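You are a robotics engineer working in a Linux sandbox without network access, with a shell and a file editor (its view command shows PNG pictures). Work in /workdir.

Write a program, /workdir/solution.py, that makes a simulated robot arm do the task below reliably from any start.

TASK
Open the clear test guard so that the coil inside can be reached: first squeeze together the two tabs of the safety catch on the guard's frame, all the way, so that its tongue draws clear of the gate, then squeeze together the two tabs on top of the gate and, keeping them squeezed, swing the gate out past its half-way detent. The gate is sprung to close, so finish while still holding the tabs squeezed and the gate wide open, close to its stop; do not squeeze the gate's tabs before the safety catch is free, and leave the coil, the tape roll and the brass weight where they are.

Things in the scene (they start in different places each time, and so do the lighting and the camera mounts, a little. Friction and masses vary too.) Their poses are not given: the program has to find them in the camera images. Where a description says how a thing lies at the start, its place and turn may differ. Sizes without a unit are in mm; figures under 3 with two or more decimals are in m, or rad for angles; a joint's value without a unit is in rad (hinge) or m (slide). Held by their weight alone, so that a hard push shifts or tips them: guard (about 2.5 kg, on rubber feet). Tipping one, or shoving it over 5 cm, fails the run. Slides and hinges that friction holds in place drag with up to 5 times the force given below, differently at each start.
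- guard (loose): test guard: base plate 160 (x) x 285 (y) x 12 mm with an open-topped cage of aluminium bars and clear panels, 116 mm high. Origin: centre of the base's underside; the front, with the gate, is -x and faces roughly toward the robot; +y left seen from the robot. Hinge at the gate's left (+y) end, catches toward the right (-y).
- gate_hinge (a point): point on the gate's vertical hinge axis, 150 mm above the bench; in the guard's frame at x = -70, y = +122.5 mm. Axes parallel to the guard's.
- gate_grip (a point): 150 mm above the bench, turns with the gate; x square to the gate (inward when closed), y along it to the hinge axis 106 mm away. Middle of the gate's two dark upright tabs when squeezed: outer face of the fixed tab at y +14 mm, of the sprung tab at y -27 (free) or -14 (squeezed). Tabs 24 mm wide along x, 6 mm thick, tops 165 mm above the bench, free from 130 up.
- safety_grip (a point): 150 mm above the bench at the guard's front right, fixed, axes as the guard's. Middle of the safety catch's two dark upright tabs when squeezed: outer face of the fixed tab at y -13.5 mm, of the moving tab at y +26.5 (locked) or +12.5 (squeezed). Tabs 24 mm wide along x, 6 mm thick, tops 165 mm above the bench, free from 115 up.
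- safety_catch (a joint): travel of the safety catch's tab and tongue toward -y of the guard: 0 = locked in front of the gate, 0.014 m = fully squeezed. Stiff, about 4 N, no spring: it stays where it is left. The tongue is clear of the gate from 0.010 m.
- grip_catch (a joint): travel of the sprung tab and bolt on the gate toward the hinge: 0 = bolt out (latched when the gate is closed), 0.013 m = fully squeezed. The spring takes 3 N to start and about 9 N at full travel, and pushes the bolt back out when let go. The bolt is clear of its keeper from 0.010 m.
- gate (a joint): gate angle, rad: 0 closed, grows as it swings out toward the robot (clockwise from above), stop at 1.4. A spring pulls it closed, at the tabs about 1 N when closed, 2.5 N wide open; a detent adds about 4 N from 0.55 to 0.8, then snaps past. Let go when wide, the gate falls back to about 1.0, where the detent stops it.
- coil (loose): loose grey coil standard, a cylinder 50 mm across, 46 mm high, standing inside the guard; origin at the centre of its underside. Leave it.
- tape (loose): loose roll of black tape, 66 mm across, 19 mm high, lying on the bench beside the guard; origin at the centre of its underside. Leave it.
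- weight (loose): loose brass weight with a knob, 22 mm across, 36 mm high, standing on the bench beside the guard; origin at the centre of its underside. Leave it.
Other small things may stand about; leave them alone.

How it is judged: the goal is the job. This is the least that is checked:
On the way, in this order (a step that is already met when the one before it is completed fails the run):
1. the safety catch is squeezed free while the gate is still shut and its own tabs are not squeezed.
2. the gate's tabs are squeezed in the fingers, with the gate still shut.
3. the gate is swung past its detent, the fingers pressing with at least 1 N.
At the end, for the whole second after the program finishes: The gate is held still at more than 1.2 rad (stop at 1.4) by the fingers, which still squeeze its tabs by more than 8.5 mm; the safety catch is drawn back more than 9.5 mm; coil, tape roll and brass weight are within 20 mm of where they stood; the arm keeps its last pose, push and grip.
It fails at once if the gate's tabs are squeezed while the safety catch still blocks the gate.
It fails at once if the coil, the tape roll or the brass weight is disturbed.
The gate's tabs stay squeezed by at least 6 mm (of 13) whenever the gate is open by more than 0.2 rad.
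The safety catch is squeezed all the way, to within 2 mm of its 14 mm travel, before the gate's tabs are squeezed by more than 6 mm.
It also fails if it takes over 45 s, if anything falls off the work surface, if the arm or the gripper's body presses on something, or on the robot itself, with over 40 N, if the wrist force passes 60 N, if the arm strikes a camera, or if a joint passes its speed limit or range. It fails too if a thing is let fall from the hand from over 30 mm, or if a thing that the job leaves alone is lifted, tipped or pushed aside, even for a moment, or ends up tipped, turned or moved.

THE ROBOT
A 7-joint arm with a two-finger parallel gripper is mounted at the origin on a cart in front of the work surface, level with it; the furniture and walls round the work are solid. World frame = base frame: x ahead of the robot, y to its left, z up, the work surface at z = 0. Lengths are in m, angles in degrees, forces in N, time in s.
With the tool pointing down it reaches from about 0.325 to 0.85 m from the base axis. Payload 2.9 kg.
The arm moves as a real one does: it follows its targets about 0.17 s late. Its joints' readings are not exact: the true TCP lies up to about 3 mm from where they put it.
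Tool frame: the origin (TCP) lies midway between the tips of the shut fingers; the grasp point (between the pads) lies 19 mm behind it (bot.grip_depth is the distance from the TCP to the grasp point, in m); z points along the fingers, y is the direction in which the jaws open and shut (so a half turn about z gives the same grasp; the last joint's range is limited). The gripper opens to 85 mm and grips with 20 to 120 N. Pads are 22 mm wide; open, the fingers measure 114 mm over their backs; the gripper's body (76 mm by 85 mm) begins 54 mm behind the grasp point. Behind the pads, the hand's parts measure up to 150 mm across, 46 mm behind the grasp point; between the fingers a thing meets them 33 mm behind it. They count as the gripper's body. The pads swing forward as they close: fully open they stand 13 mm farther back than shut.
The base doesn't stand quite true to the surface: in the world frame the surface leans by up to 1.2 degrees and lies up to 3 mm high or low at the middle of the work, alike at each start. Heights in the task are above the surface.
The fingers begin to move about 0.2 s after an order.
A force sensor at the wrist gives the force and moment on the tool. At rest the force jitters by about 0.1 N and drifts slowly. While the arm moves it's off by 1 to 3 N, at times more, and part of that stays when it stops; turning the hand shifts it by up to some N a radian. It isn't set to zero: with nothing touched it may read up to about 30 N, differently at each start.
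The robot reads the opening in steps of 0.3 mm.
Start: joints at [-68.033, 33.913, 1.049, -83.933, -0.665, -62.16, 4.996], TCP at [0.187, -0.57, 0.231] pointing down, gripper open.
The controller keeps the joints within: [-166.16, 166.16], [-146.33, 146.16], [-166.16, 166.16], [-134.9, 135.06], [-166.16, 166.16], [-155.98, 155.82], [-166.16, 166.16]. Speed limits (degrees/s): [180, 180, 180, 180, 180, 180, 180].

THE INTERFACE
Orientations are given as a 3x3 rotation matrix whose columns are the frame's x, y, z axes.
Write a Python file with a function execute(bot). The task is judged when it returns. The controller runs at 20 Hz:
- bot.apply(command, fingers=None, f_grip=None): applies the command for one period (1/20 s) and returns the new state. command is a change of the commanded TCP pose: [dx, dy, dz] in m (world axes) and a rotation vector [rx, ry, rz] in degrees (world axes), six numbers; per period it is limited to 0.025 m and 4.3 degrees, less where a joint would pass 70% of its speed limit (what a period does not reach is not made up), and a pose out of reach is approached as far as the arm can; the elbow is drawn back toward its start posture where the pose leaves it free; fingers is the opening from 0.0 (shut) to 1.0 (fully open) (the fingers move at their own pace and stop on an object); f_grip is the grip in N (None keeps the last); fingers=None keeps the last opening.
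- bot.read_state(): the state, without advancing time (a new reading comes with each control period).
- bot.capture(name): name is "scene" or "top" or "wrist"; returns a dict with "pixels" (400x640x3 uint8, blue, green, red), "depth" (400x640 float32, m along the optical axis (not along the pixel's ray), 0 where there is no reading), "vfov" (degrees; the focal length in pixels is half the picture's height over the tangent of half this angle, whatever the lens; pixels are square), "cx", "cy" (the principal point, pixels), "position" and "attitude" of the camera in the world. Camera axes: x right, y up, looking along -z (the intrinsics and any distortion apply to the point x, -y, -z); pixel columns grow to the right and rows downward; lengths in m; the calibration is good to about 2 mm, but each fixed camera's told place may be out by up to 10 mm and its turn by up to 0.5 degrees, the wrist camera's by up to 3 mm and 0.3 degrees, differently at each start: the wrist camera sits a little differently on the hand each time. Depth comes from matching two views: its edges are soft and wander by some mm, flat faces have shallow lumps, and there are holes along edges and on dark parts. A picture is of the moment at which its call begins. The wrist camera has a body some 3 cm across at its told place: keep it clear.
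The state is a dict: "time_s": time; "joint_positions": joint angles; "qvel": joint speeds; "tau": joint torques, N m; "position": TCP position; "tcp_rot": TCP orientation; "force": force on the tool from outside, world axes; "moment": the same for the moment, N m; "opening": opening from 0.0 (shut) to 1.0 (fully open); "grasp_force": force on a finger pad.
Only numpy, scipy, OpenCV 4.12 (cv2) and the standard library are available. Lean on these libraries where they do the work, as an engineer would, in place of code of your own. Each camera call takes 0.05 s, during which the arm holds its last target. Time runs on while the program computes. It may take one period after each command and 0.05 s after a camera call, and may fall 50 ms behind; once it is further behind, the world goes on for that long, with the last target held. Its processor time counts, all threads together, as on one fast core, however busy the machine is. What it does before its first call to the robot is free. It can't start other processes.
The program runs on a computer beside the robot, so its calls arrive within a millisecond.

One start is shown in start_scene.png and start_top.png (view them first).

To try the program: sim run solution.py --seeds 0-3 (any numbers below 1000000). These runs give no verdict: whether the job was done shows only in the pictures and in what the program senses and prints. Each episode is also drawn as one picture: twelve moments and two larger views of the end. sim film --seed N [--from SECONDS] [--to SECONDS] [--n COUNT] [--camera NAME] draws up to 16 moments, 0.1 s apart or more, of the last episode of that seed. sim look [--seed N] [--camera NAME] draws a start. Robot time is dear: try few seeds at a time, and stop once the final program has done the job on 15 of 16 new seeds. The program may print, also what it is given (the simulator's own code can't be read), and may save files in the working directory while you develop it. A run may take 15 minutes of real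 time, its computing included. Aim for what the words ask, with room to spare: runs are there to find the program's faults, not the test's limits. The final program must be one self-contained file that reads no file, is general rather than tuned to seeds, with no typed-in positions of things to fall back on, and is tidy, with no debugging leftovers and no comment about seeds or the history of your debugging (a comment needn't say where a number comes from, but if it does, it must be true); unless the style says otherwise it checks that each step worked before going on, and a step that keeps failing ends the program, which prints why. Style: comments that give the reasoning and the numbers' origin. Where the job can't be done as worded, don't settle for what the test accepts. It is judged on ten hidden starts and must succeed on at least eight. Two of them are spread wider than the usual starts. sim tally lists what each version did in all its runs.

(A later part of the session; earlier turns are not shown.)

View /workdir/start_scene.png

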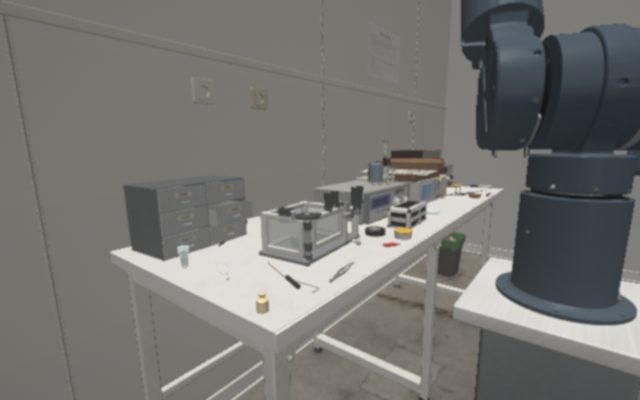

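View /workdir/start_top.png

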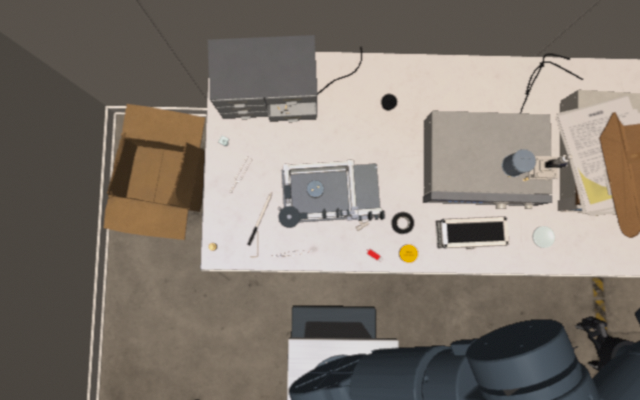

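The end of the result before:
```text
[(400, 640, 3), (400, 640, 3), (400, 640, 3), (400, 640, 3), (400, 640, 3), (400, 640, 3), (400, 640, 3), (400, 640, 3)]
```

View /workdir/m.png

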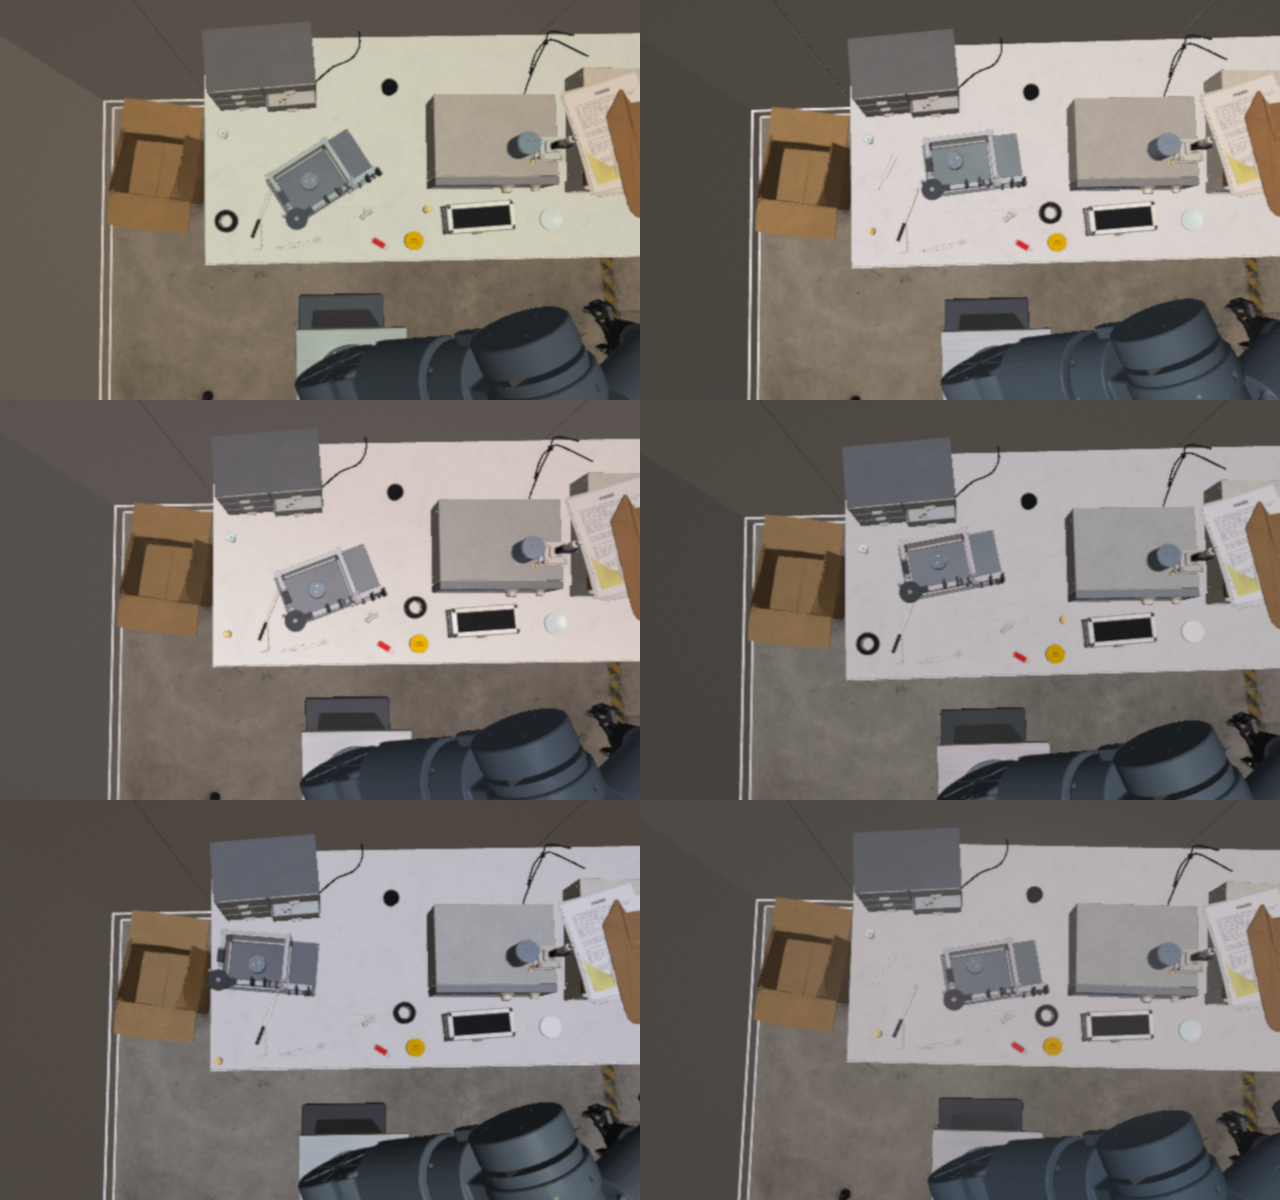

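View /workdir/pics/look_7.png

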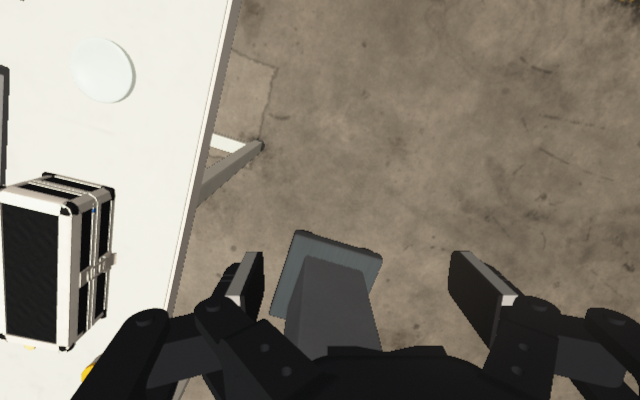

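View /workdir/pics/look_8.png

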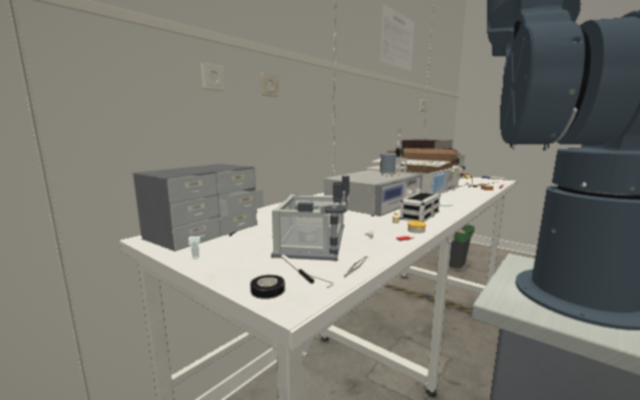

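```bash
cd /workdir; mkdir -p d; cat > grab.py <<'E'
import pickle,time,os,numpy as np
def execute(bot):
    s=bot.read_state(); print(s, bot.grip_depth)
    d={n:bot.capture(n) for n in ('top','scene','wrist')}
    d['top2']=bot.capture('top')
    d['s']=s
    for n in ('top','scene','wrist'): print(n,{k:v for k,v in d[n].items() if k not in('pixels','depth')})
    pickle.dump(d,open('d/start_%d.pkl'%len([f for f in os.listdir('d') if f.startswith('start')]),'wb'))
E
sim run grab.py --seeds 0-1; ls d pics
```

```text
seed 0: ran (1.5 s)
  peaks (forces smoothed over 0.04 s; joint_speed as a share of its limit): {'wrist_N': 0.7, 'joint_speed': 0.0}
  printed:
    {'time_s': 0.0, 'joint_positions': array([-68.04099834,  34.50364673,   1.14539003, -84.30925516,
            -0.6008433 , -62.1588699 ,   4.99634539]), 'qvel': array([-0.69670425, -0.21963991, -0.57858944,  0.14029891, -0.06176056,
            0.2739422 ,  0.03187977]), 'tau': array([ 5.42094419e-01, -8.24195835e+01, -6.92551353e+00,  2.24219998e+01,
           -1.73794044e+00, -1.48496862e-01,  1.40425381e-02]), 'position': array([ 0.18622069, -0.56523366,  0.2227614 ]), 'tcp_rot': array([[ 3.12236264e-01, -9.49993017e-01, -4.66731507e-03],
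           [-9.49853179e-01, -3.12270448e-01,  1.63127316e-02],
           [-1.69544457e-02, -6.60162309e-04, -9.99856045e-01]]), 'force': array([ 3.09772064,  5.87151761, -9.8295416 ]), 'moment': array([ 0.1900715 , -0.01239545,  0.05109263]), 'grasp_force': 0.0, 'opening': 0.9990632318501171} 0.0187
    top {'vfov': 44.74655123289019, 'cx': 323.0030439045958, 'cy': 199.68050249239073, 'position': array([0.4238429 , 0.10846483, 1.42193437]), 'attitude': array([[-1.60668966e-04,  9.95692521e-01, -9.27166483e-02],
           [-9.99973977e-01,  5.08747908e-04,  7.19634805e-03],
           [ 7.21251934e-03,  9.27153917e-02,  9.95666528e-01]])}
    scene {'vfov': 63.15448630306399, 'cx': 318.1960059243247, 'cy': 206.16476064394269, 'position': array([0.01598875, 0.71157958, 0.29399912]), 'attitude': array([[-0.79758122,  0.11929428, -0.59129778],
           [-0.60288722, -0.18979017,  0.77492367],
           [-0.01977855,  0.97455044,  0.22329407]])}
    wrist {'vfov': 65.3824828748893, 'cx': 316.2186587247434, 'cy': 197.09155499020744, 'position': array([ 0.22785684, -0.62837731,  0.36471178]), 'attitude': array([[-0.95023612,  0.29812461,  0.0904048 ],
           [-0.31152911, -0.90844537, -0.27870526],
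           [-0.00096108, -0.29299954,  0.9561121 ]])}
seed 1: ran (1.5 s)
  peaks (forces smoothed over 0.04 s; joint_speed as a share of its limit): {'wrist_N': 0.7, 'joint_speed': 0.0}
  printed:
    {'time_s': 0.0, 'joint_positions': array([-68.04091049,  34.50372724,   1.14526752, -84.3093426 ,
            -0.60081849, -62.15863753,   4.99617175]), 'qvel': array([-0.67375949, -0.16136842, -0.27923045,  0.27603899, -0.04206462,
            0.15484097,  0.07683274]), 'tau': array([ 5.44143725e-01, -8.24043347e+01, -6.91818288e+00,  2.24401518e+01,
           -1.72435702e+00, -1.42640261e-01,  1.38037832e-02]), 'position': array([ 0.18622061, -0.56523388,  0.22276022]), 'tcp_rot': array([[ 3.12238730e-01, -9.49992205e-01, -4.66760492e-03],
           [-9.49852389e-01, -3.12272920e-01,  1.63114120e-02],
           [-1.69532808e-02, -6.59518878e-04, -9.99856065e-01]]), 'force': array([ 0.85162836, -5.65616889, -2.53626347]), 'moment': array([ 0.01422424, -0.0095576 ,  0.01373705]), 'grasp_force': 0.0, 'opening': 0.9990632318501171} 0.0187
    top {'vfov': 44.74655123289019, 'cx': 323.0030439045958, 'cy': 199.68050249239073, 'position': array([0.41864613, 0.09924005, 1.41434551]), 'attitude': array([[-0.01910745,  0.99746567, -0.06853576],
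           [-0.99978215, -0.01848593,  0.00969137],
           [ 0.00839986,  0.06870601,  0.99760159]])}
    scene {'vfov': 63.15448630306399, 'cx': 318.1960059243247, 'cy': 206.16476064394269, 'position': array([0.03388608, 0.73112558, 0.29266348]), 'attitude': array([[-7.71744913e-01,  1.46297618e-01, -6.18875428e-01],
           [-6.35932187e-01, -1.77856520e-01,  7.50970913e-01],
           [-2.05774542e-04,  9.73120786e-01,  2.30295229e-01]])}
    wrist {'vfov': 65.3824828748893, 'cx': 316.2186587247434, 'cy': 197.09155499020744, 'position': array([ 0.22785679, -0.62837725,  0.36471045]), 'attitude': array([[-0.95023612,  0.29812461,  0.0904048 ],
           [-0.31152911, -0.90844537, -0.27870526],
           [-0.00096108, -0.29299954,  0.9561121 ]])}
2 run
d:
start_0.pkl
start_1.pkl

pics:
look_1.png
look_2.png
look_3.png
look_4.png
look_5.png
look_6.png
look_7.png
look_8.png
```

```bash
cd /workdir; cat > vis.py <<'E'
import numpy as np,cv2,pickle
def cloud(c):
    d=c['depth'];h,w=d.shape;f=h/2/np.tan(np.radians(c['vfov'])/2)
    u,v=np.meshgrid(np.arange(w),np.arange(h))
    p=np.stack([(u-c['cx'])/f*d,-(v-c['cy'])/f*d,-d],-1)
    return p@np.array(c['attitude']).T+c['position']
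def zimg(c,lo=-.02,hi=.2):
    z=cloud(c)[...,2]
    im=cv2.applyColorMap((np.clip((z-lo)/(hi-lo),0,1)*255).astype(np.uint8),cv2.COLORMAP_TURBO)
    im[c['depth']==0]=0
    return im
E
python3 -c "
from vis import *
rows=[]
for i in (0,1):
    d=pickle.load(open(f'd/start_{i}.pkl','rb'));c=d['top']
    rows.append(np.hstack([cv2.resize(x[100:260,220:440],None,fx=3.5,fy=3.5,interpolation=cv2.INTER_NEAREST) for x in (c['pixels'],zimg(c))]))
cv2.imwrite('m.png',np.vstack(rows))
cv2.imwrite('m2.png',np.vstack([np.hstack([d[n]['pixels'],zimg(d[n],-.02,.4)]) for n in ('top','scene','wrist')]))
s=d['s'];c=d['wrist'];R=s['tcp_rot'];print(R.T@(c['position']-s['position']),R.T@c['attitude'])
"
```

View /workdir/m.png

View /workdir/m2.png

```text
[ 0.07057082 -0.01992986 -0.14315432] [[-7.74970276e-04  9.60942681e-01  2.76746387e-01]
 [ 9.99999650e-01  6.57776212e-04  5.16302201e-04]
 [ 3.14099632e-04  2.76746690e-01 -9.60942855e-01]]
```

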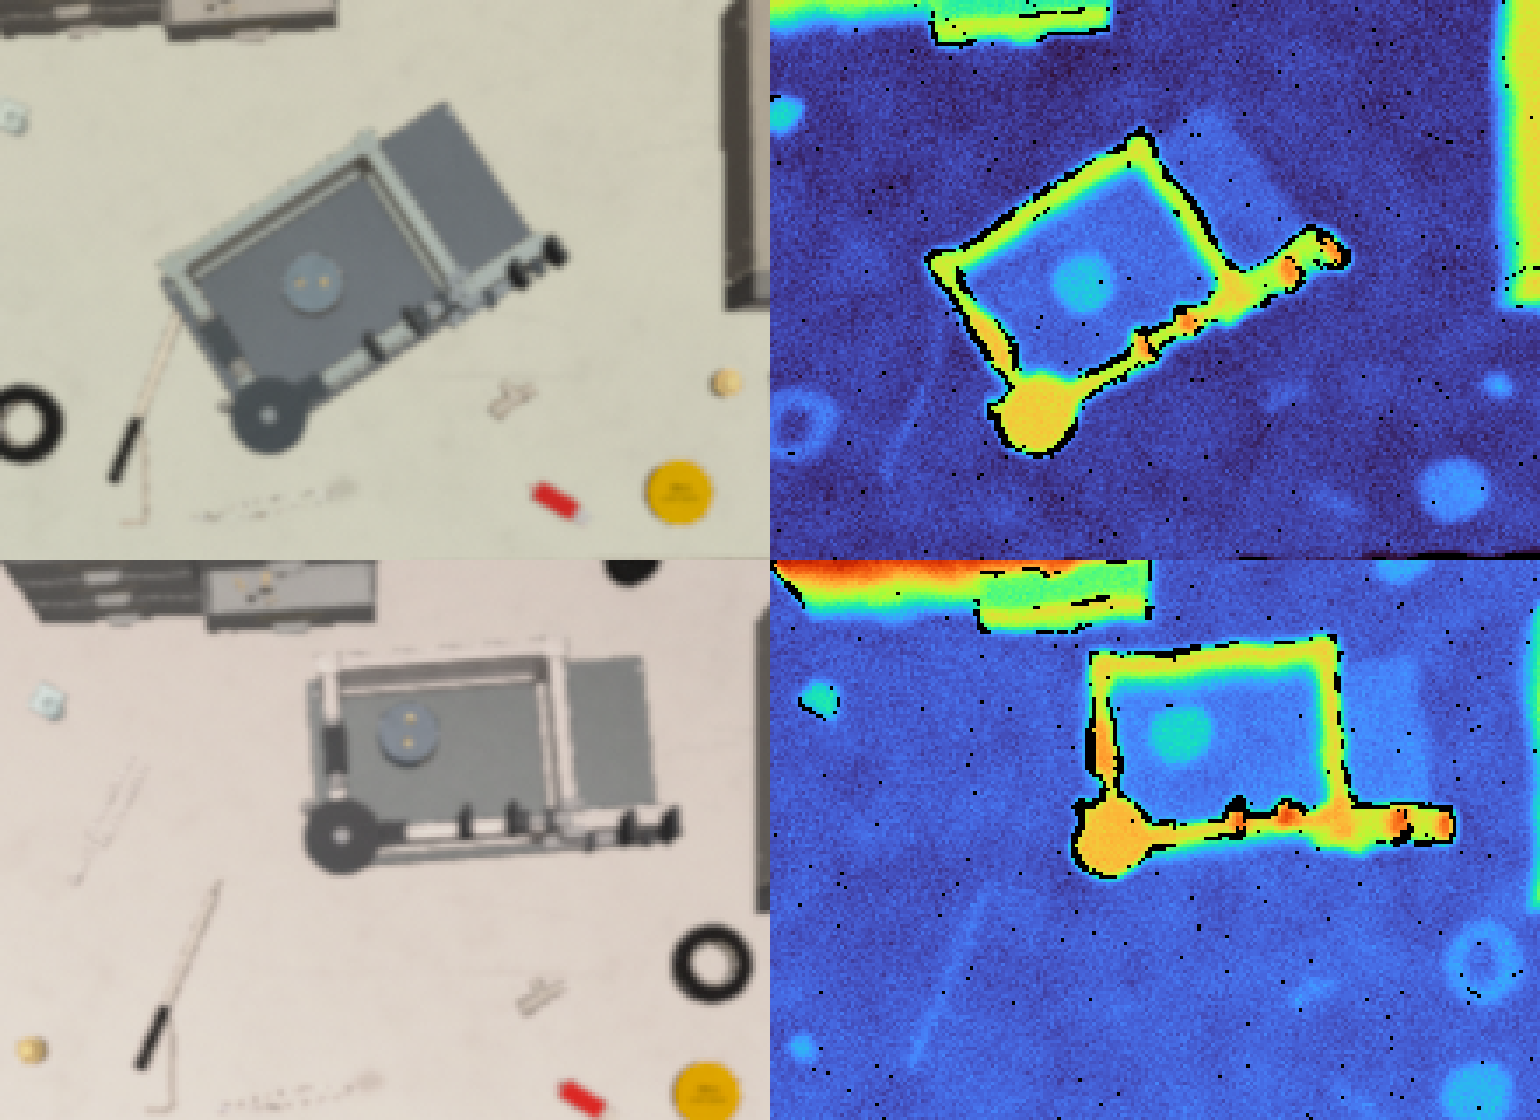

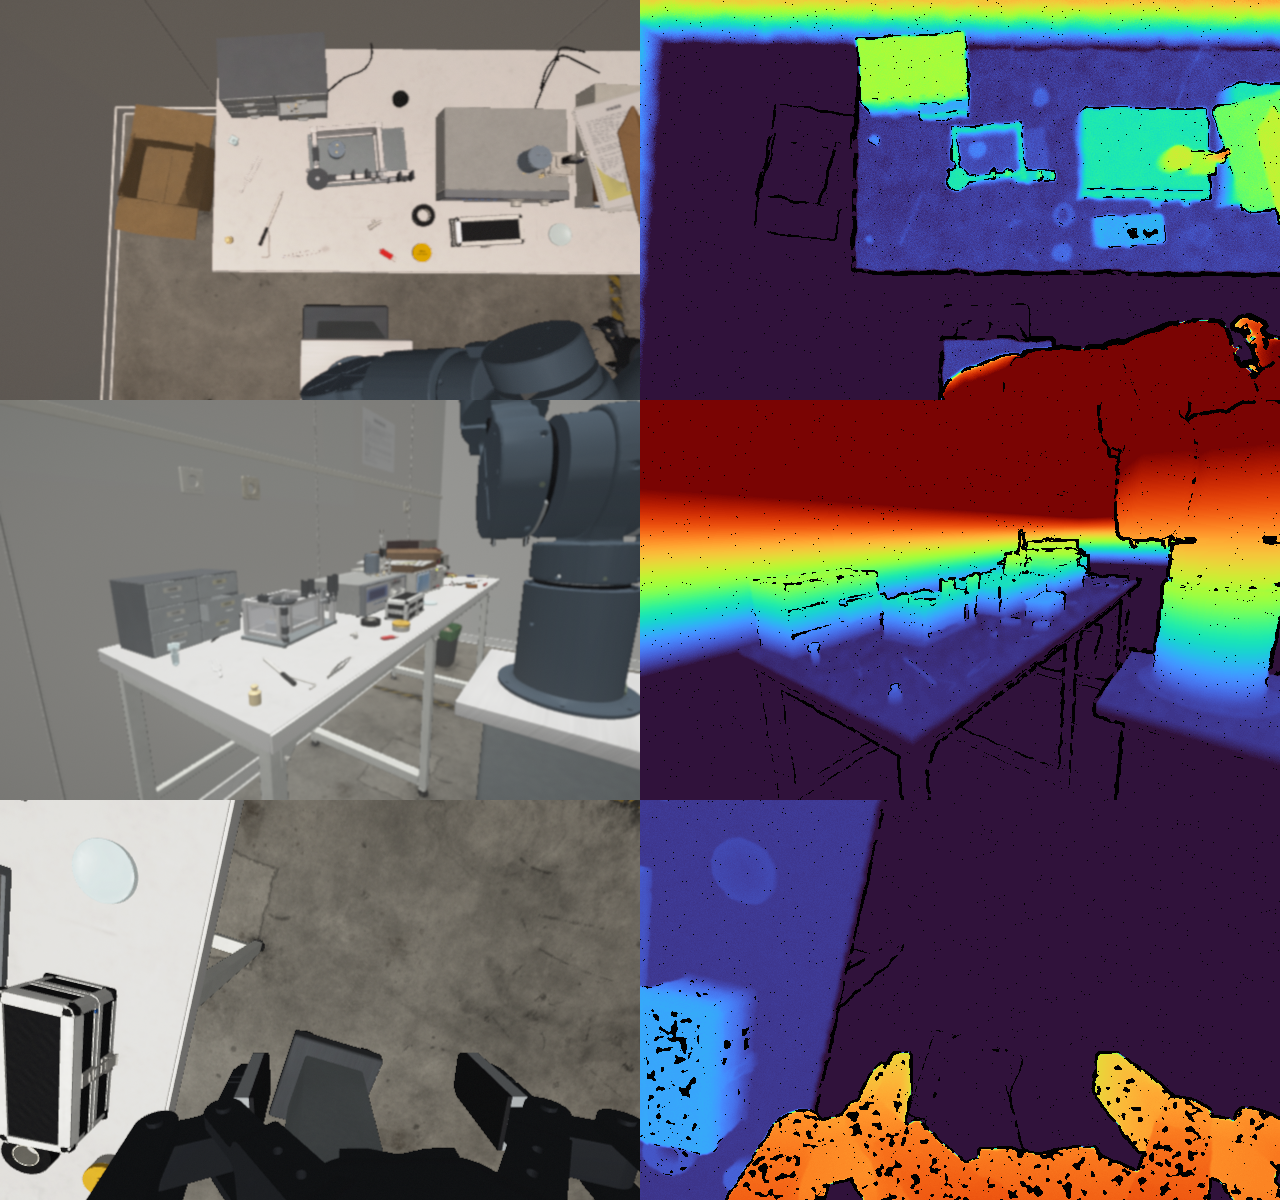

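```bash
cd /workdir; cat > c1.py <<'E'
import numpy as np,cv2,pickle,os,time
from scipy.spatial.transform import Rotation as Rot
def cloud(c):
    d=c['depth'];h,w=d.shape;f=h/2/np.tan(np.radians(c['vfov'])/2)
    u,v=np.meshgrid(np.arange(w),np.arange(h))
    p=np.stack([(u-c['cx'])/f*d,-(v-c['cy'])/f*d,-d],-1)
    return p@np.array(c['attitude']).T+c['position']
def plane(P):
    q=P[(abs(P[:,2])<.04)&(P[:,0]>.3)][::7]
    co=np.array([0,0,np.median(q[:,2])])
    A=np.c_[q[:,:2],np.ones(len(q))]
    for t in (.02,.01,.006,.004):
        k=abs(A@co-q[:,2])<t
        co=np.linalg.lstsq(A[k],q[k,2],rcond=None)[0]
    return co
CELL=.004
def coarse(c):
    P=cloud(c)[c['depth']>0]; co=plane(P)
    h=P[:,2]-P[:,:2]@co[:2]-co[2]
    lo=np.array([.15,-.6]);n=(200,325)
    ij=((P[:,:2]-lo)/CELL).astype(int)
    k=(P[:,0]>lo[0])&(P[:,1]>lo[1])&(ij<n).all(1)
    H=np.zeros(n,np.float32);np.maximum.at(H,tuple(ij[k].T),h[k].astype(np.float32))
    M=((H>.085)&(H<.18)).astype(np.float32)
    best=(-1,)
    g=(np.arange(101)-50)*CELL;X,Y=np.meshgrid(g,g,indexing='ij')
    for a in np.radians(np.arange(-70,71,2)):
        x=np.cos(a)*X+np.sin(a)*Y;y=-np.sin(a)*X+np.cos(a)*Y
        ring=(abs(x)<.078)&(y>-.07)&(y<.13)&~((abs(x)<.062)&(y>-.054)&(y<.114))
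        on=ring|(np.hypot(x+.07,y-.1225)<.032)|((abs(x+.075)<.012)&(y>-.15)&(y<0))
        off=(abs(x)<.11)&(abs(y)<.165)&~on
        T=(on/on.sum()-off/off.sum()).astype(np.float32)
        r=cv2.matchTemplate(M,T,cv2.TM_CCORR);i=np.unravel_index(r.argmax(),r.shape)
        if r[i]>best[0]:best=(r[i],lo+(np.array(i)+50.5)*CELL,a)
    return best,co,H
def execute(bot):
    top=bot.capture('top')
    (sc,xy,a),co,H=coarse(top);print(sc,xy,np.degrees(a),co)
    s=bot.read_state();cp=s['position'].copy();cR=s['tcp_rot'].copy()
    G=Rot.from_euler('z',a).as_matrix()
    D=np.diag([1.,-1,-1])
    def move(p,R,T):
        nonlocal cp,cR
        p0=cp.copy();R0=cR.copy();rv=Rot.from_matrix(R@R0.T).as_rotvec();n=int(T*20)
        for i in range(1,n+1):
            u=i/n;u=u*u*(3-2*u)
            q=p0+(p-p0)*u;Q=Rot.from_rotvec(rv*u).as_matrix()@R0
            bot.apply(np.r_[q-cp,np.degrees(Rot.from_matrix(Q@cR.T).as_rotvec())]);cp=q;cR=Q
        for i in range(12):s=bot.apply(np.zeros(6))
        print(np.round(s['position']-p,4),np.round(np.degrees(Rot.from_matrix(s['tcp_rot']@R.T).as_rotvec()),2),np.round(s['joint_positions']),np.round(s['force'],1))
    W=lambda x,y,z:np.r_[xy,0]+G@np.array([x,y,z])
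    move(cp+[0,0,.11],cR,1)
    out=dict(top=top,xy=xy,a=a,v=[])
    for (x,y,z,T) in [(-.08,0,.33,3.5),(-.08,-.04,.22,1.5),(-.08,-.125,.2,1.5),(-.07,.016,.2,1.5),(-.11,-.04,.2,1.5)]:
        move(W(x,y,z),G@D,T)
        out['v'].append((bot.capture('wrist'),bot.read_state()))
    pickle.dump(out,open('d/w_%d.pkl'%int(xy[0]*1e3+a*1e4),'wb'))
if __name__=='__main__':
    for i in (0,1):
        d=pickle.load(open(f'd/start_{i}.pkl','rb'));t=time.time();b,co,H=coarse(d['top']);print(b,co,time.time()-t)
E
python3 c1.py && sim run c1.py --seeds 1-2; ls d pics
```

```text
(np.float32(0.7369305), array([0.58 , 0.094]), np.float64(0.5585053606381855)) [-0.00557061  0.00047051 -0.0035429 ] 0.12411952018737793
(np.float32(0.70221555), array([0.68 , 0.002]), np.float64(0.06981317007977318)) [-0.00510265 -0.00410282  0.00739814] 0.1038365364074707
seed 1: ran (15.78 s, 0.08 s of it while the program computed)
  peaks (forces smoothed over 0.04 s; joint_speed as a share of its limit): {'wrist_N': 1.53, 'joint_speed': 0.17}
  printed:
    0.7308319 [0.58  0.094] 32.0 [-0.00527949  0.00046001 -0.00380704]
    [ 0.0004 -0.0047  0.0078] [-0.86 -0.24 -0.07] [-69.  29.   3. -75.  -1. -77.   6.] [ 1.1 -5.6 -1.9]
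    [ 0.0006 -0.0055  0.0084] [ 0.34 -0.85 -0.01] [ -0.  15.  14. -95.  -4. -69. -18.] [ 0.9 -4.8 -2. ]
    [-0.002  -0.005   0.0069] [ 0.43 -0.6  -0.05] [  4.  26.   3. -98.  -1. -55. -25.] [ 1.2 -4.9 -1.7]
    [ 0.0002 -0.0068  0.0083] [ 0.44 -0.83 -0.23] [ -3.  33.   1. -90.  -0. -57. -33.] [ 0.9 -4.8 -2. ]
    [-0.0002 -0.0052  0.0087] [ 0.47 -0.85 -0.24] [  14.   27.   -3. -100.    2.  -52.  -21.] [ 1.1 -4.9 -2.1]
    [ 0.0001 -0.0055  0.0079] [ 0.46 -0.81 -0.14] [   8.   27.   -5. -101.    3.  -51.  -30.] [ 0.9 -4.5 -2.2]
seed 2: ran (15.77 s, 0.07 s of it while the program computed)
  peaks (forces smoothed over 0.04 s; joint_speed as a share of its limit): {'wrist_N': 1.59, 'joint_speed': 0.17}
  printed:
    0.69015485 [0.644 0.058] 6.000000000000001 [-0.00093396 -0.00308404  0.00729735]
    [ 0.0004 -0.0046  0.0077] [-0.85 -0.24 -0.07] [-69.  29.   3. -75.  -1. -77.   6.] [-0.1 -2.2 -8. ]
    [ 0.0006 -0.0053  0.0083] [-0.04 -0.96 -0.02] [ -1.  21.  14. -87.  -6. -72.   8.] [-0.2 -2.1 -7.9]
    [-0.003  -0.0049  0.0062] [ 0.02 -0.59 -0.04] [  2.  29.   4. -93.  -3. -58.   1.] [-0.5 -2.2 -8.1]
    [ 0.0003 -0.0067  0.0082] [ 0.05 -0.95 -0.26] [ -4.  33.   1. -90.  -1. -56.  -9.] [-0.2 -2.1 -8.2]
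    [ 0.0016 -0.0048  0.0104] [ 0.1  -1.27 -0.16] [ 11.  32.   0. -91.  -0. -56.   5.] [ 0.  -2.3 -7.7]
    [ 0.0002 -0.0056  0.0084] [ 0.06 -0.94 -0.16] [  7.  30.  -3. -96.   2. -53.  -2.] [ 0.1 -1.9 -8.1]
seed 1 drawn, picture: /workdir/pics/film_4_1.png
seed 2 drawn, picture: /workdir/pics/film_4_2.png
2 run
d:
start_0.pkl
start_1.pkl
w_1691.pkl
w_6165.pkl

pics:
film_4_1.png
film_4_2.png
look_1.png
look_2.png
look_3.png
look_4.png
look_5.png
look_6.png
look_7.png
look_8.png
```

```bash
cd /workdir; python3 -c "
from vis import *
d=pickle.load(open('d/w_6165.pkl','rb'))
cv2.imwrite('m.png',np.vstack([np.hstack([c['pixels'],zimg(c,.08,.18)]) for c,s in d['v'][:4]]))
d=pickle.load(open('d/w_1691.pkl','rb'))
cv2.imwrite('m2.png',cv2.resize(d['v'][1][0]['pixels'],None,fx=2.5,fy=2.5,interpolation=cv2.INTER_CUBIC))
"
```

View /workdir/m.png

View /workdir/m2.png

View /workdir/pics/film_4_1.png

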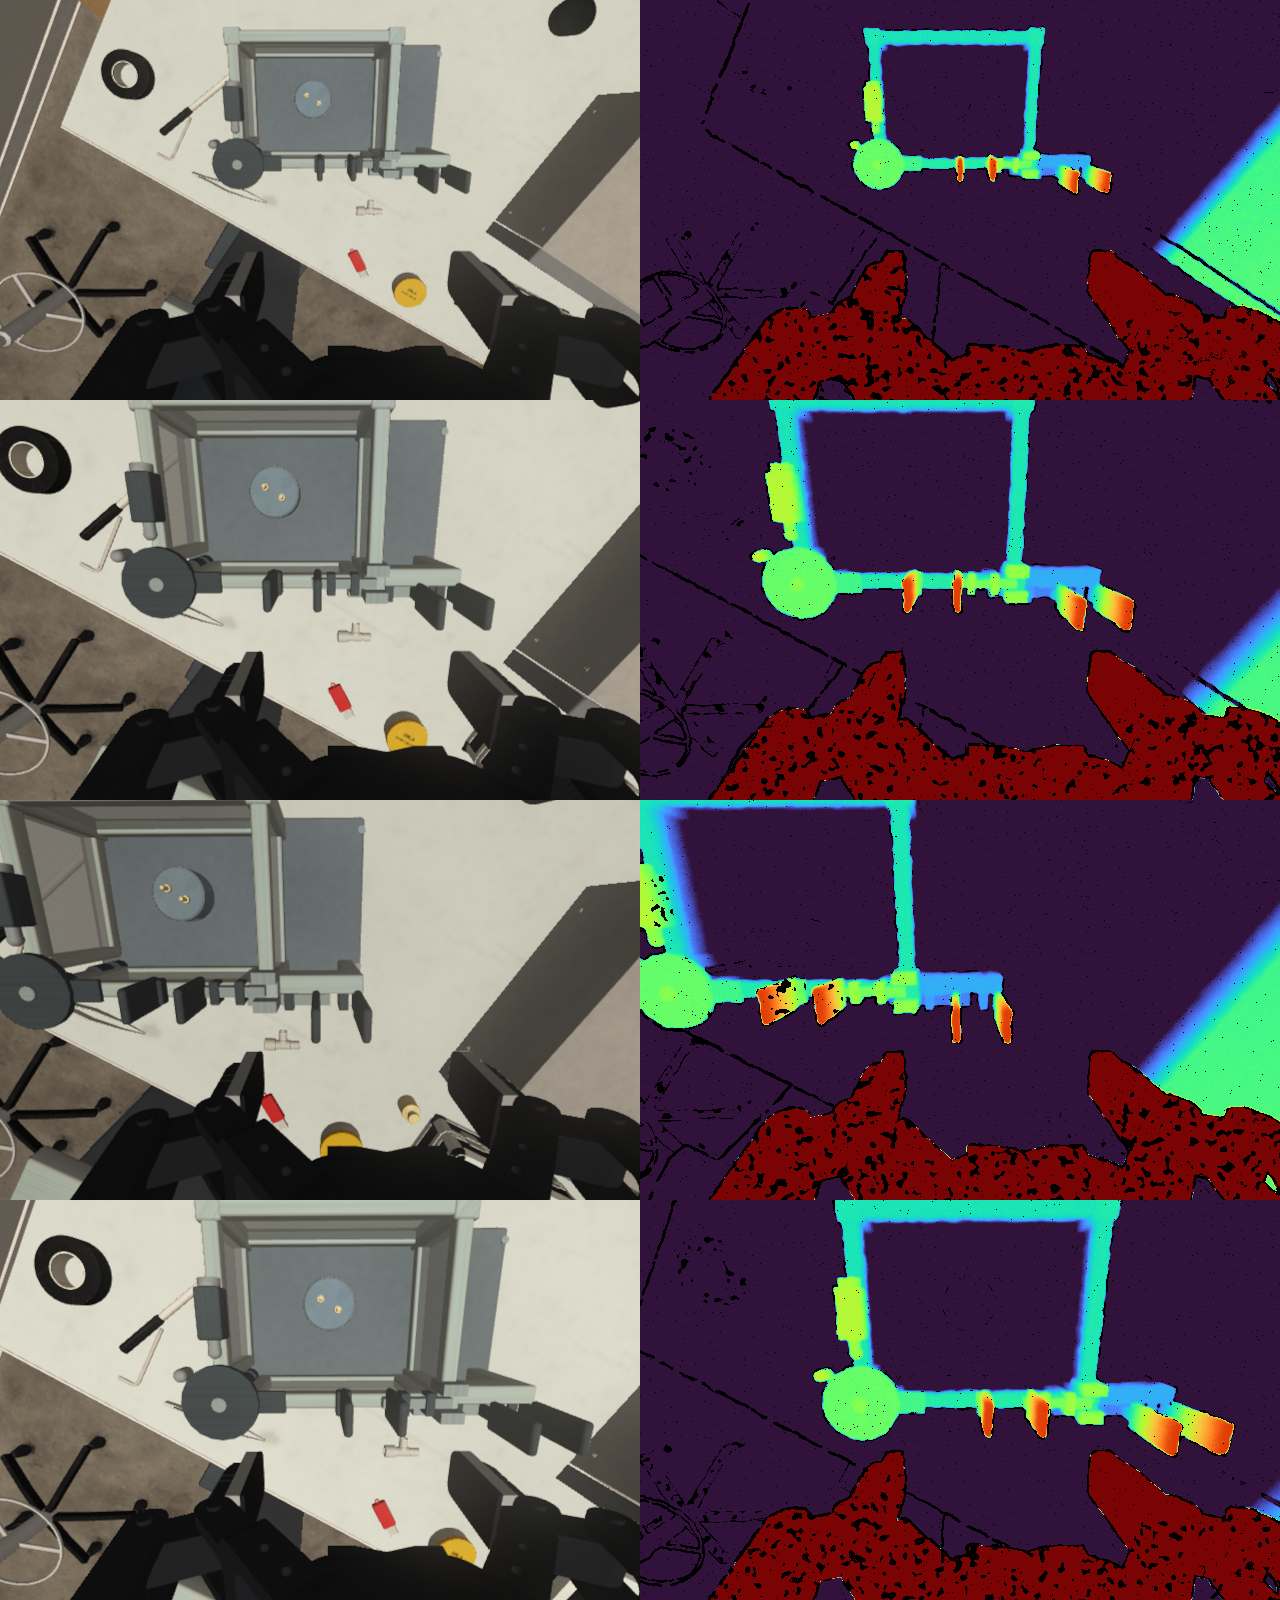

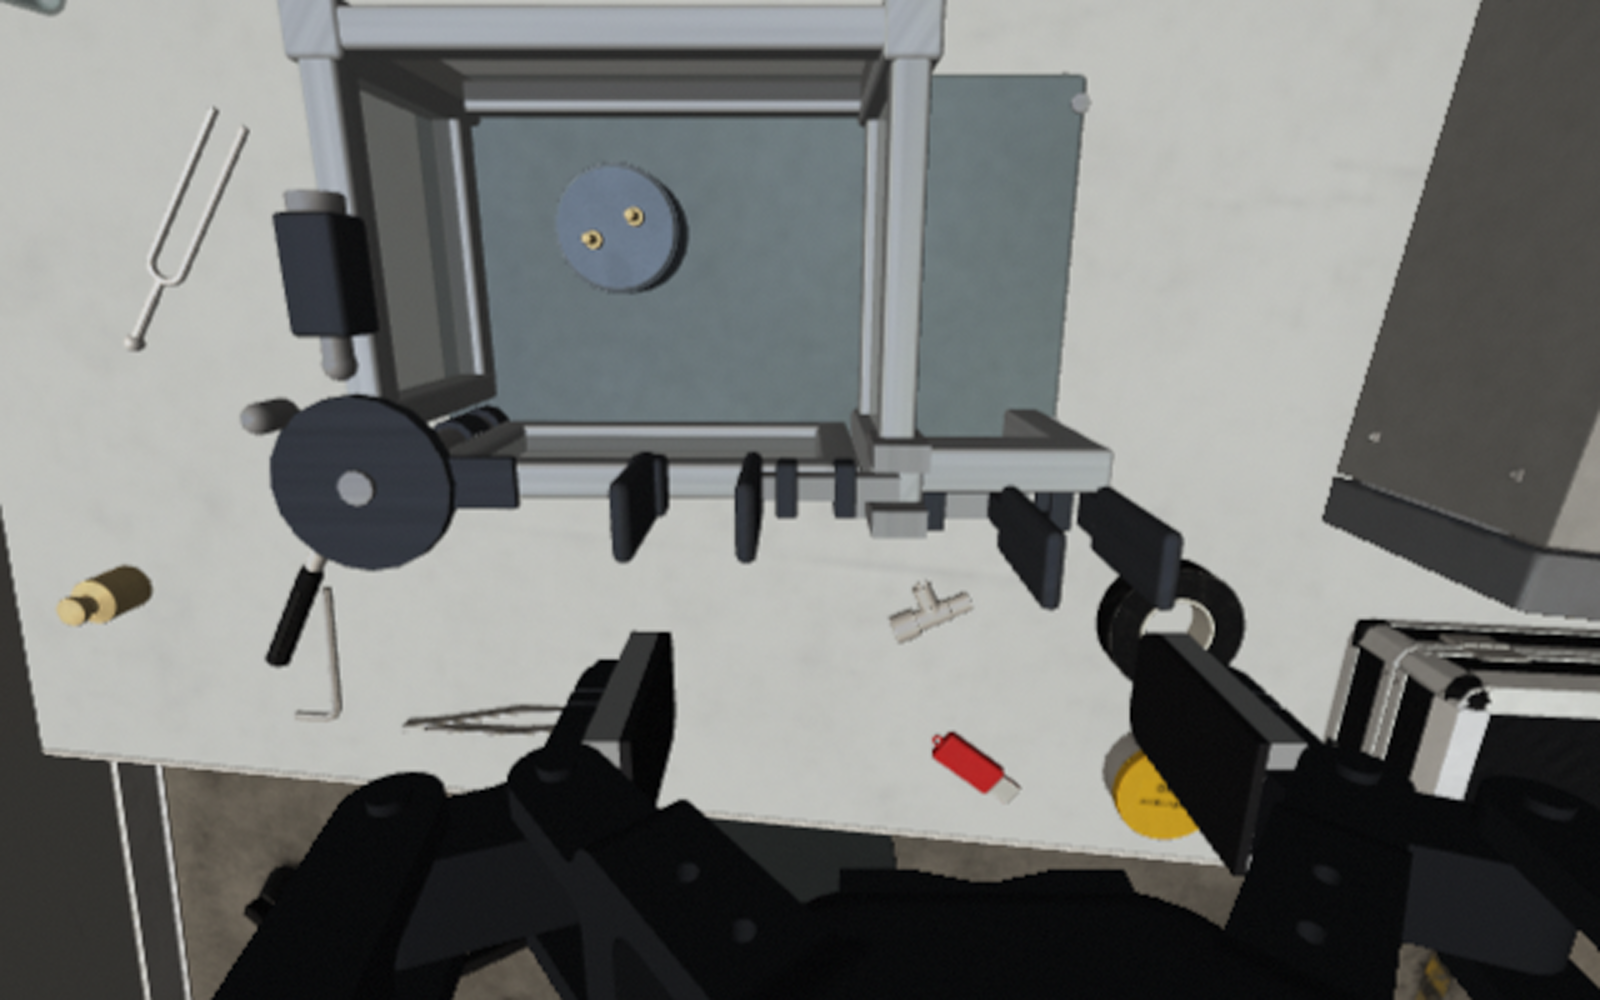

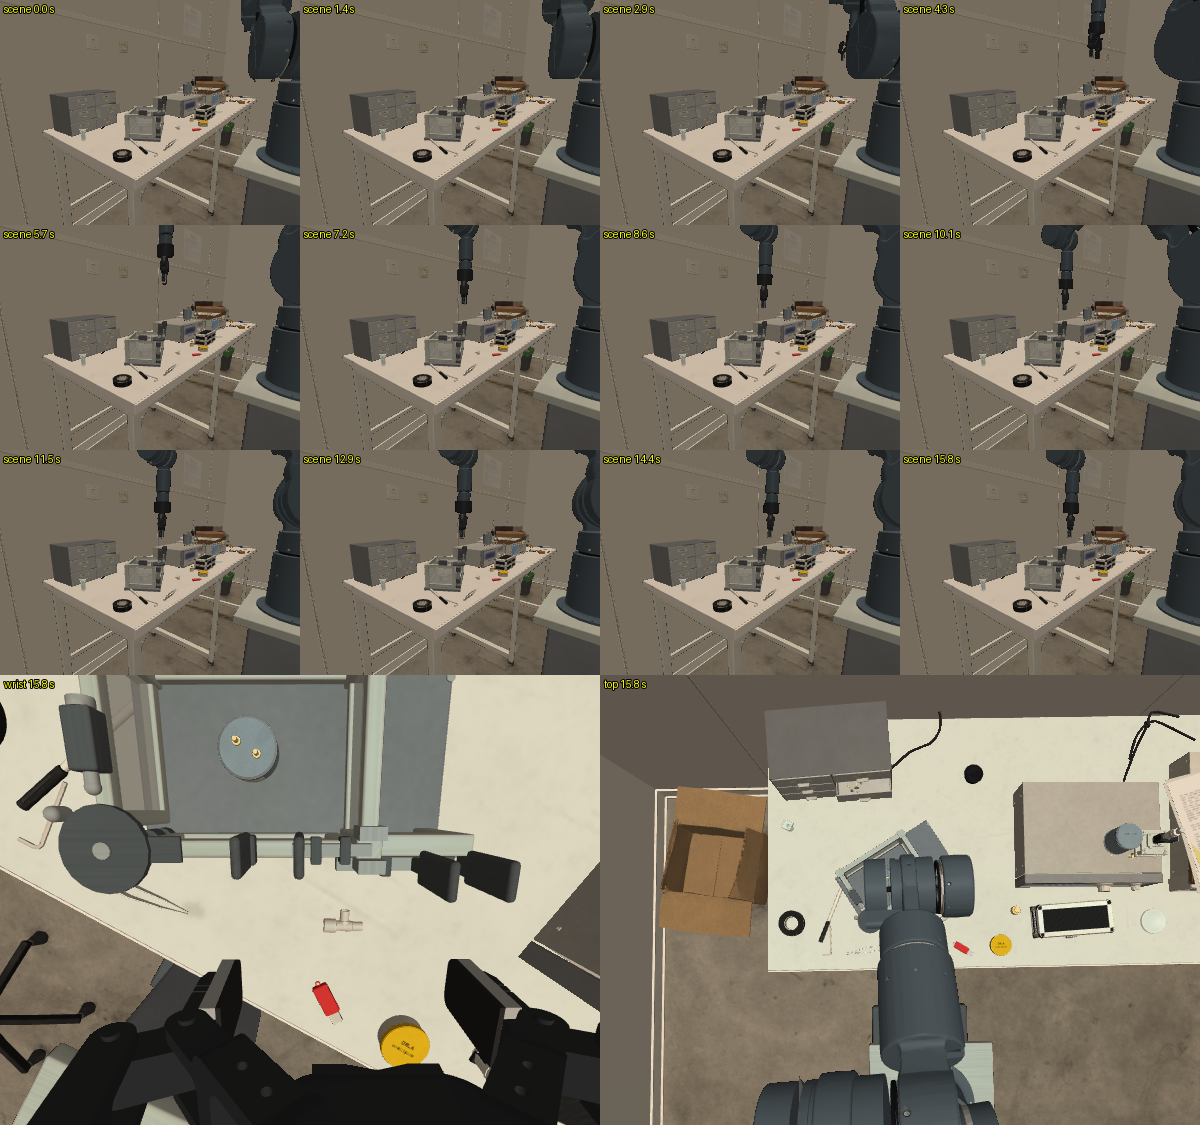

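```bash
cd /workdir; cat > an.py <<'E'
from vis import *
from c1 import plane
from scipy.spatial.transform import Rotation as Rot
from scipy import ndimage as ni
for f in ('d/w_6165.pkl','d/w_1691.pkl'):
    d=pickle.load(open(f,'rb'));G=Rot.from_euler('z',d['a']).as_matrix();ims=[]
    for c,s in d['v']:
        P=cloud(c);ok=c['depth']>0;co=plane(P[ok]);Q=(P-np.r_[d['xy'],0])@G
        Q[...,2]=P[...,2]-P[...,:2]@co[:2]-co[2]
        print('plane',np.round(co,4),np.round(co@np.r_[d['xy'],1],4))
        T=(P-s['position'])@s['tcp_rot']
        m=ok&(Q[...,2]>.15)&(Q[...,2]<.175)&(abs(Q[...,0]+.07)<.04)&(abs(Q[...,1])<.18)
        L,n=ni.label(m)
        for i in range(1,n+1):
            q=Q[L==i]*1e3
            if len(q)>25:print('  tab',len(q),np.round(np.percentile(q[:,0],[2,98]),1),np.round(np.percentile(q[:,1],[2,50,98]),1),np.round(np.percentile(q[:,2],[90,98]),1))
        m=ok&(np.hypot(Q[...,0]+.07,Q[...,1]-.1225)<.02);print('  disc h',np.percentile(Q[m][:,2],[10,50,90]))
        # fingers
        for sg in (-1,1):
            m=ok&(T[...,2]>-.045)&(T[...,2]<-.005)&(sg*T[...,1]>.03)&(sg*T[...,1]<.06)&(abs(T[...,0])<.02);q=T[m]*1e3
            print('  finger',len(q),np.round(np.percentile(q[:,0],[2,50,98]),1),np.round(np.percentile(q[:,1],[2,50,98]),1),np.round(np.percentile(q[:,2],[98]),1))
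        q=Q[ok&(Q[...,2]<.18)];H=np.zeros((260,400));i=((.11-q[:,0])*1e3).astype(int);j=((.2-q[:,1])*1e3).astype(int);k=(i>=0)&(i<260)&(j>=0)&(j<400)
        np.maximum.at(H,(i[k],j[k]),q[k,2]);ims.append(cv2.resize(cv2.applyColorMap((np.clip((H-.09)/.08,0,1)*255).astype(np.uint8),cv2.COLORMAP_TURBO),None,fx=2,fy=2,interpolation=0))
    cv2.imwrite('m.png',np.vstack([np.hstack(ims[:2]),np.hstack(ims[2:4])]))
E
python3 an.py
```

View /workdir/m.png

```text
plane [-0.0066 -0.0076  0.0033] -0.0012
  tab 143 [-82.9 -60.7] [-28.  -22.8 -20.6] [165.5 166.1]
  tab 113 [-82.8 -60.9] [ 8.3 10.6 13.6] [165.6 166.6]
  tab 179 [-96.  -74.6] [-115.  -108.3 -107. ] [165.1 165.8]
  tab 221 [-95.9 -75.3] [-149.2 -141.5 -139.9] [164.9 165.6]
  disc h [0.12319723 0.12447838 0.12615756]
  finger 1291 [-9.2  5.9 10.1] [-57.3 -46.  -43.6] [-15.3]
  finger 2514 [-12.5   2.9  10. ] [40.7 41.6 54.3] [-13.9]
plane [-0.0067 -0.0078  0.0033] -0.0013
  tab 255 [-83.1 -60.3] [-26.5 -23.7 -20.8] [165.5 166.1]
  tab 339 [-83.3 -60.3] [ 7.8 10.1 15.3] [165.4 166. ]
  tab 436 [-96.3 -74.5] [-115.5 -108.1 -106.9] [165.2 166. ]
  tab 490 [-96.6 -75. ] [-148.6 -141.6 -140.5] [165.1 165.7]
  disc h [0.12315338 0.12442525 0.12597505]
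  finger 1364 [-11.9   5.1   9.4] [-57.5 -46.4 -44.2] [-14.7]
  finger 2571 [-12.9   2.2   9.3] [40.2 41.  53.9] [-14.2]
plane [-0.0052  0.0257  0.0078] 0.0072
  tab 445 [-82.3 -60.8] [-27.4 -25.9 -20.1] [158.8 159.4]
  tab 434 [-82.4 -61.5] [ 7.6  9.1 14.9] [158.  158.6]
  tab 341 [-96.7 -74.4] [-146.9 -142.6 -140.6] [162.4 163.1]
  tab 264 [-96.5 -74.3] [-112.8 -110.8 -108.2] [161.6 162.1]
  disc h [0.03650203 0.11379925 0.11558928]
  finger 1339 [-10.9   6.   10.3] [-57.4 -46.  -44.1] [-11.9]
  finger 2448 [-12.2   3.4  10.3] [40.3 41.2 53.3] [-14.]
plane [-0.0065 -0.0083  0.0034] -0.0012
  tab 345 [-82.4 -60. ] [ 8.  11.9 14. ] [165.5 166.1]
  tab 491 [-82.9 -60.3] [-28.7 -22.3 -20.3] [165.5 166.1]
  tab 717 [-95.7 -73.7] [-116.4 -108.2 -106.7] [165.  165.8]
  tab 809 [-95.9 -74.2] [-151.1 -141.2 -139.8] [164.9 165.7]
  disc h [0.12334239 0.1243857  0.12573868]
  finger 1473 [-10.    5.9  10.3] [-57.1 -45.8 -43.8] [-15.2]
  finger 2534 [-12.6   3.   10.1] [40.6 41.4 54. ] [-14.8]
plane [-0.0067 -0.0077  0.0033] -0.0013
  tab 309 [-83.1 -60.3] [-26.7 -24.2 -21.5] [165.4 166.1]
  tab 465 [-82.6 -61. ] [ 7.4  9.7 14.7] [165.4 165.9]
  tab 591 [-96.4 -74.8] [-114.6 -108.1 -106.8] [165.2 165.9]
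  tab 725 [-96.4 -75. ] [-149.3 -140.9 -139.7] [165.2 166. ]
  disc h [0.1229035  0.12429902 0.12590795]
  finger 1378 [-11.    5.8  10.2] [-57.1 -45.4 -43.9] [-13.4]
  finger 2533 [-12.2   3.1  10.2] [40.5 41.3 53.9] [-14.9]
plane [-0.0043 -0.0105  0.0024] -0.001
  tab 114 [-91.4 -69.6] [-15.4 -11.6  -9.2] [164.9 165.5]
  tab 84 [-90.3 -70. ] [20.8 22.8 25.3] [165.  165.6]
  tab 155 [-105.3  -84.1] [-103.4  -97.   -95.5] [164.8 165.3]
  tab 180 [-104.9  -84.3] [-137.3 -129.5 -128.3] [164.6 165.1]
  disc h [0.03196631 0.12392211 0.12567467]
  finger 1264 [-10.9   5.4   9.4] [-55.8 -44.9 -41.4] [-13.2]
  finger 2311 [-12.5   2.4   8.9] [42.8 43.7 55.7] [-14.6]
plane [-0.0045 -0.0106  0.002 ] -0.0015
  tab 317 [-91.8 -69.2] [19.4 21.4 25.8] [165.  165.6]
  tab 272 [-92.  -69.4] [-15.2 -12.6  -9.4] [165.2 165.6]
  tab 388 [-105.5  -84. ] [-104.   -97.1  -95.2] [164.9 165.5]
  tab 390 [-105.7  -83.9] [-136.9 -129.2 -127.8] [165.  165.7]
  disc h [0.03077781 0.12365237 0.12533446]
  finger 1244 [-12.9   5.7   9. ] [-55.1 -44.2 -41.4] [-11.9]
  finger 2307 [-12.9   2.2   8.5] [42.7 43.6 55.9] [-15.6]
plane [-0.0027 -0.0082  0.001 ] -0.0012
  tab 559 [-91.8 -69.9] [18.9 20.3 28.3] [164.2 165. ]
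  tab 528 [-91.4 -70.1] [-15.9 -14.3  -5.6] [164.4 165.2]
  tab 285 [-106.4  -83.3] [-134.5 -130.8 -128.8] [164.9 165.8]
  tab 274 [-107.1  -83.6] [-101.9  -99.5  -97. ] [165. 166.]
  disc h [0.02374733 0.09438184 0.12425472]
  finger 1395 [-10.5   5.2   9.3] [-55.  -44.  -41.7] [-13.2]
  finger 2269 [-13.    2.3   9.1] [42.5 43.4 55.7] [-14.5]
plane [-0.0043 -0.0111  0.0022] -0.0012
  tab 266 [-91.2 -68.5] [20.3 23.3 25.6] [165.1 166. ]
  tab 384 [-91.7 -69.1] [-15.9 -10.4  -8.6] [165.2 165.9]
  tab 608 [-105.5  -83.2] [-103.4  -96.3  -94.9] [164.7 165.5]
  tab 708 [-105.4  -84. ] [-135.7 -128.8 -127.1] [164.5 165.3]
  disc h [0.0377625  0.12383204 0.12520786]
  finger 1295 [-11.    5.2   9.5] [-54.9 -44.1 -41.5] [-15.]
  finger 2275 [-13.9   2.5   9. ] [42.7 43.7 55.5] [-15.1]
plane [-0.0042 -0.0107  0.0019] -0.0014
  tab 366 [-91.7 -69.1] [-15.3 -12.5  -8.5] [165.2 165.9]
  tab 416 [-91.5 -69.8] [19.8 21.4 28. ] [165.2 165.9]
  tab 520 [-106.3  -83.9] [-103.5  -96.7  -95.4] [164.9 165.5]
  tab 589 [-105.7  -84.2] [-135.8 -129.  -127.8] [164.9 165.5]
  disc h [0.02950672 0.12370561 0.12524419]
  finger 1372 [-9.9  5.4  9.5] [-55.6 -44.3 -41.4] [-15.9]
  finger 2298 [-13.2   1.8   9. ] [42.7 43.6 55.6] [-14.6]
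```

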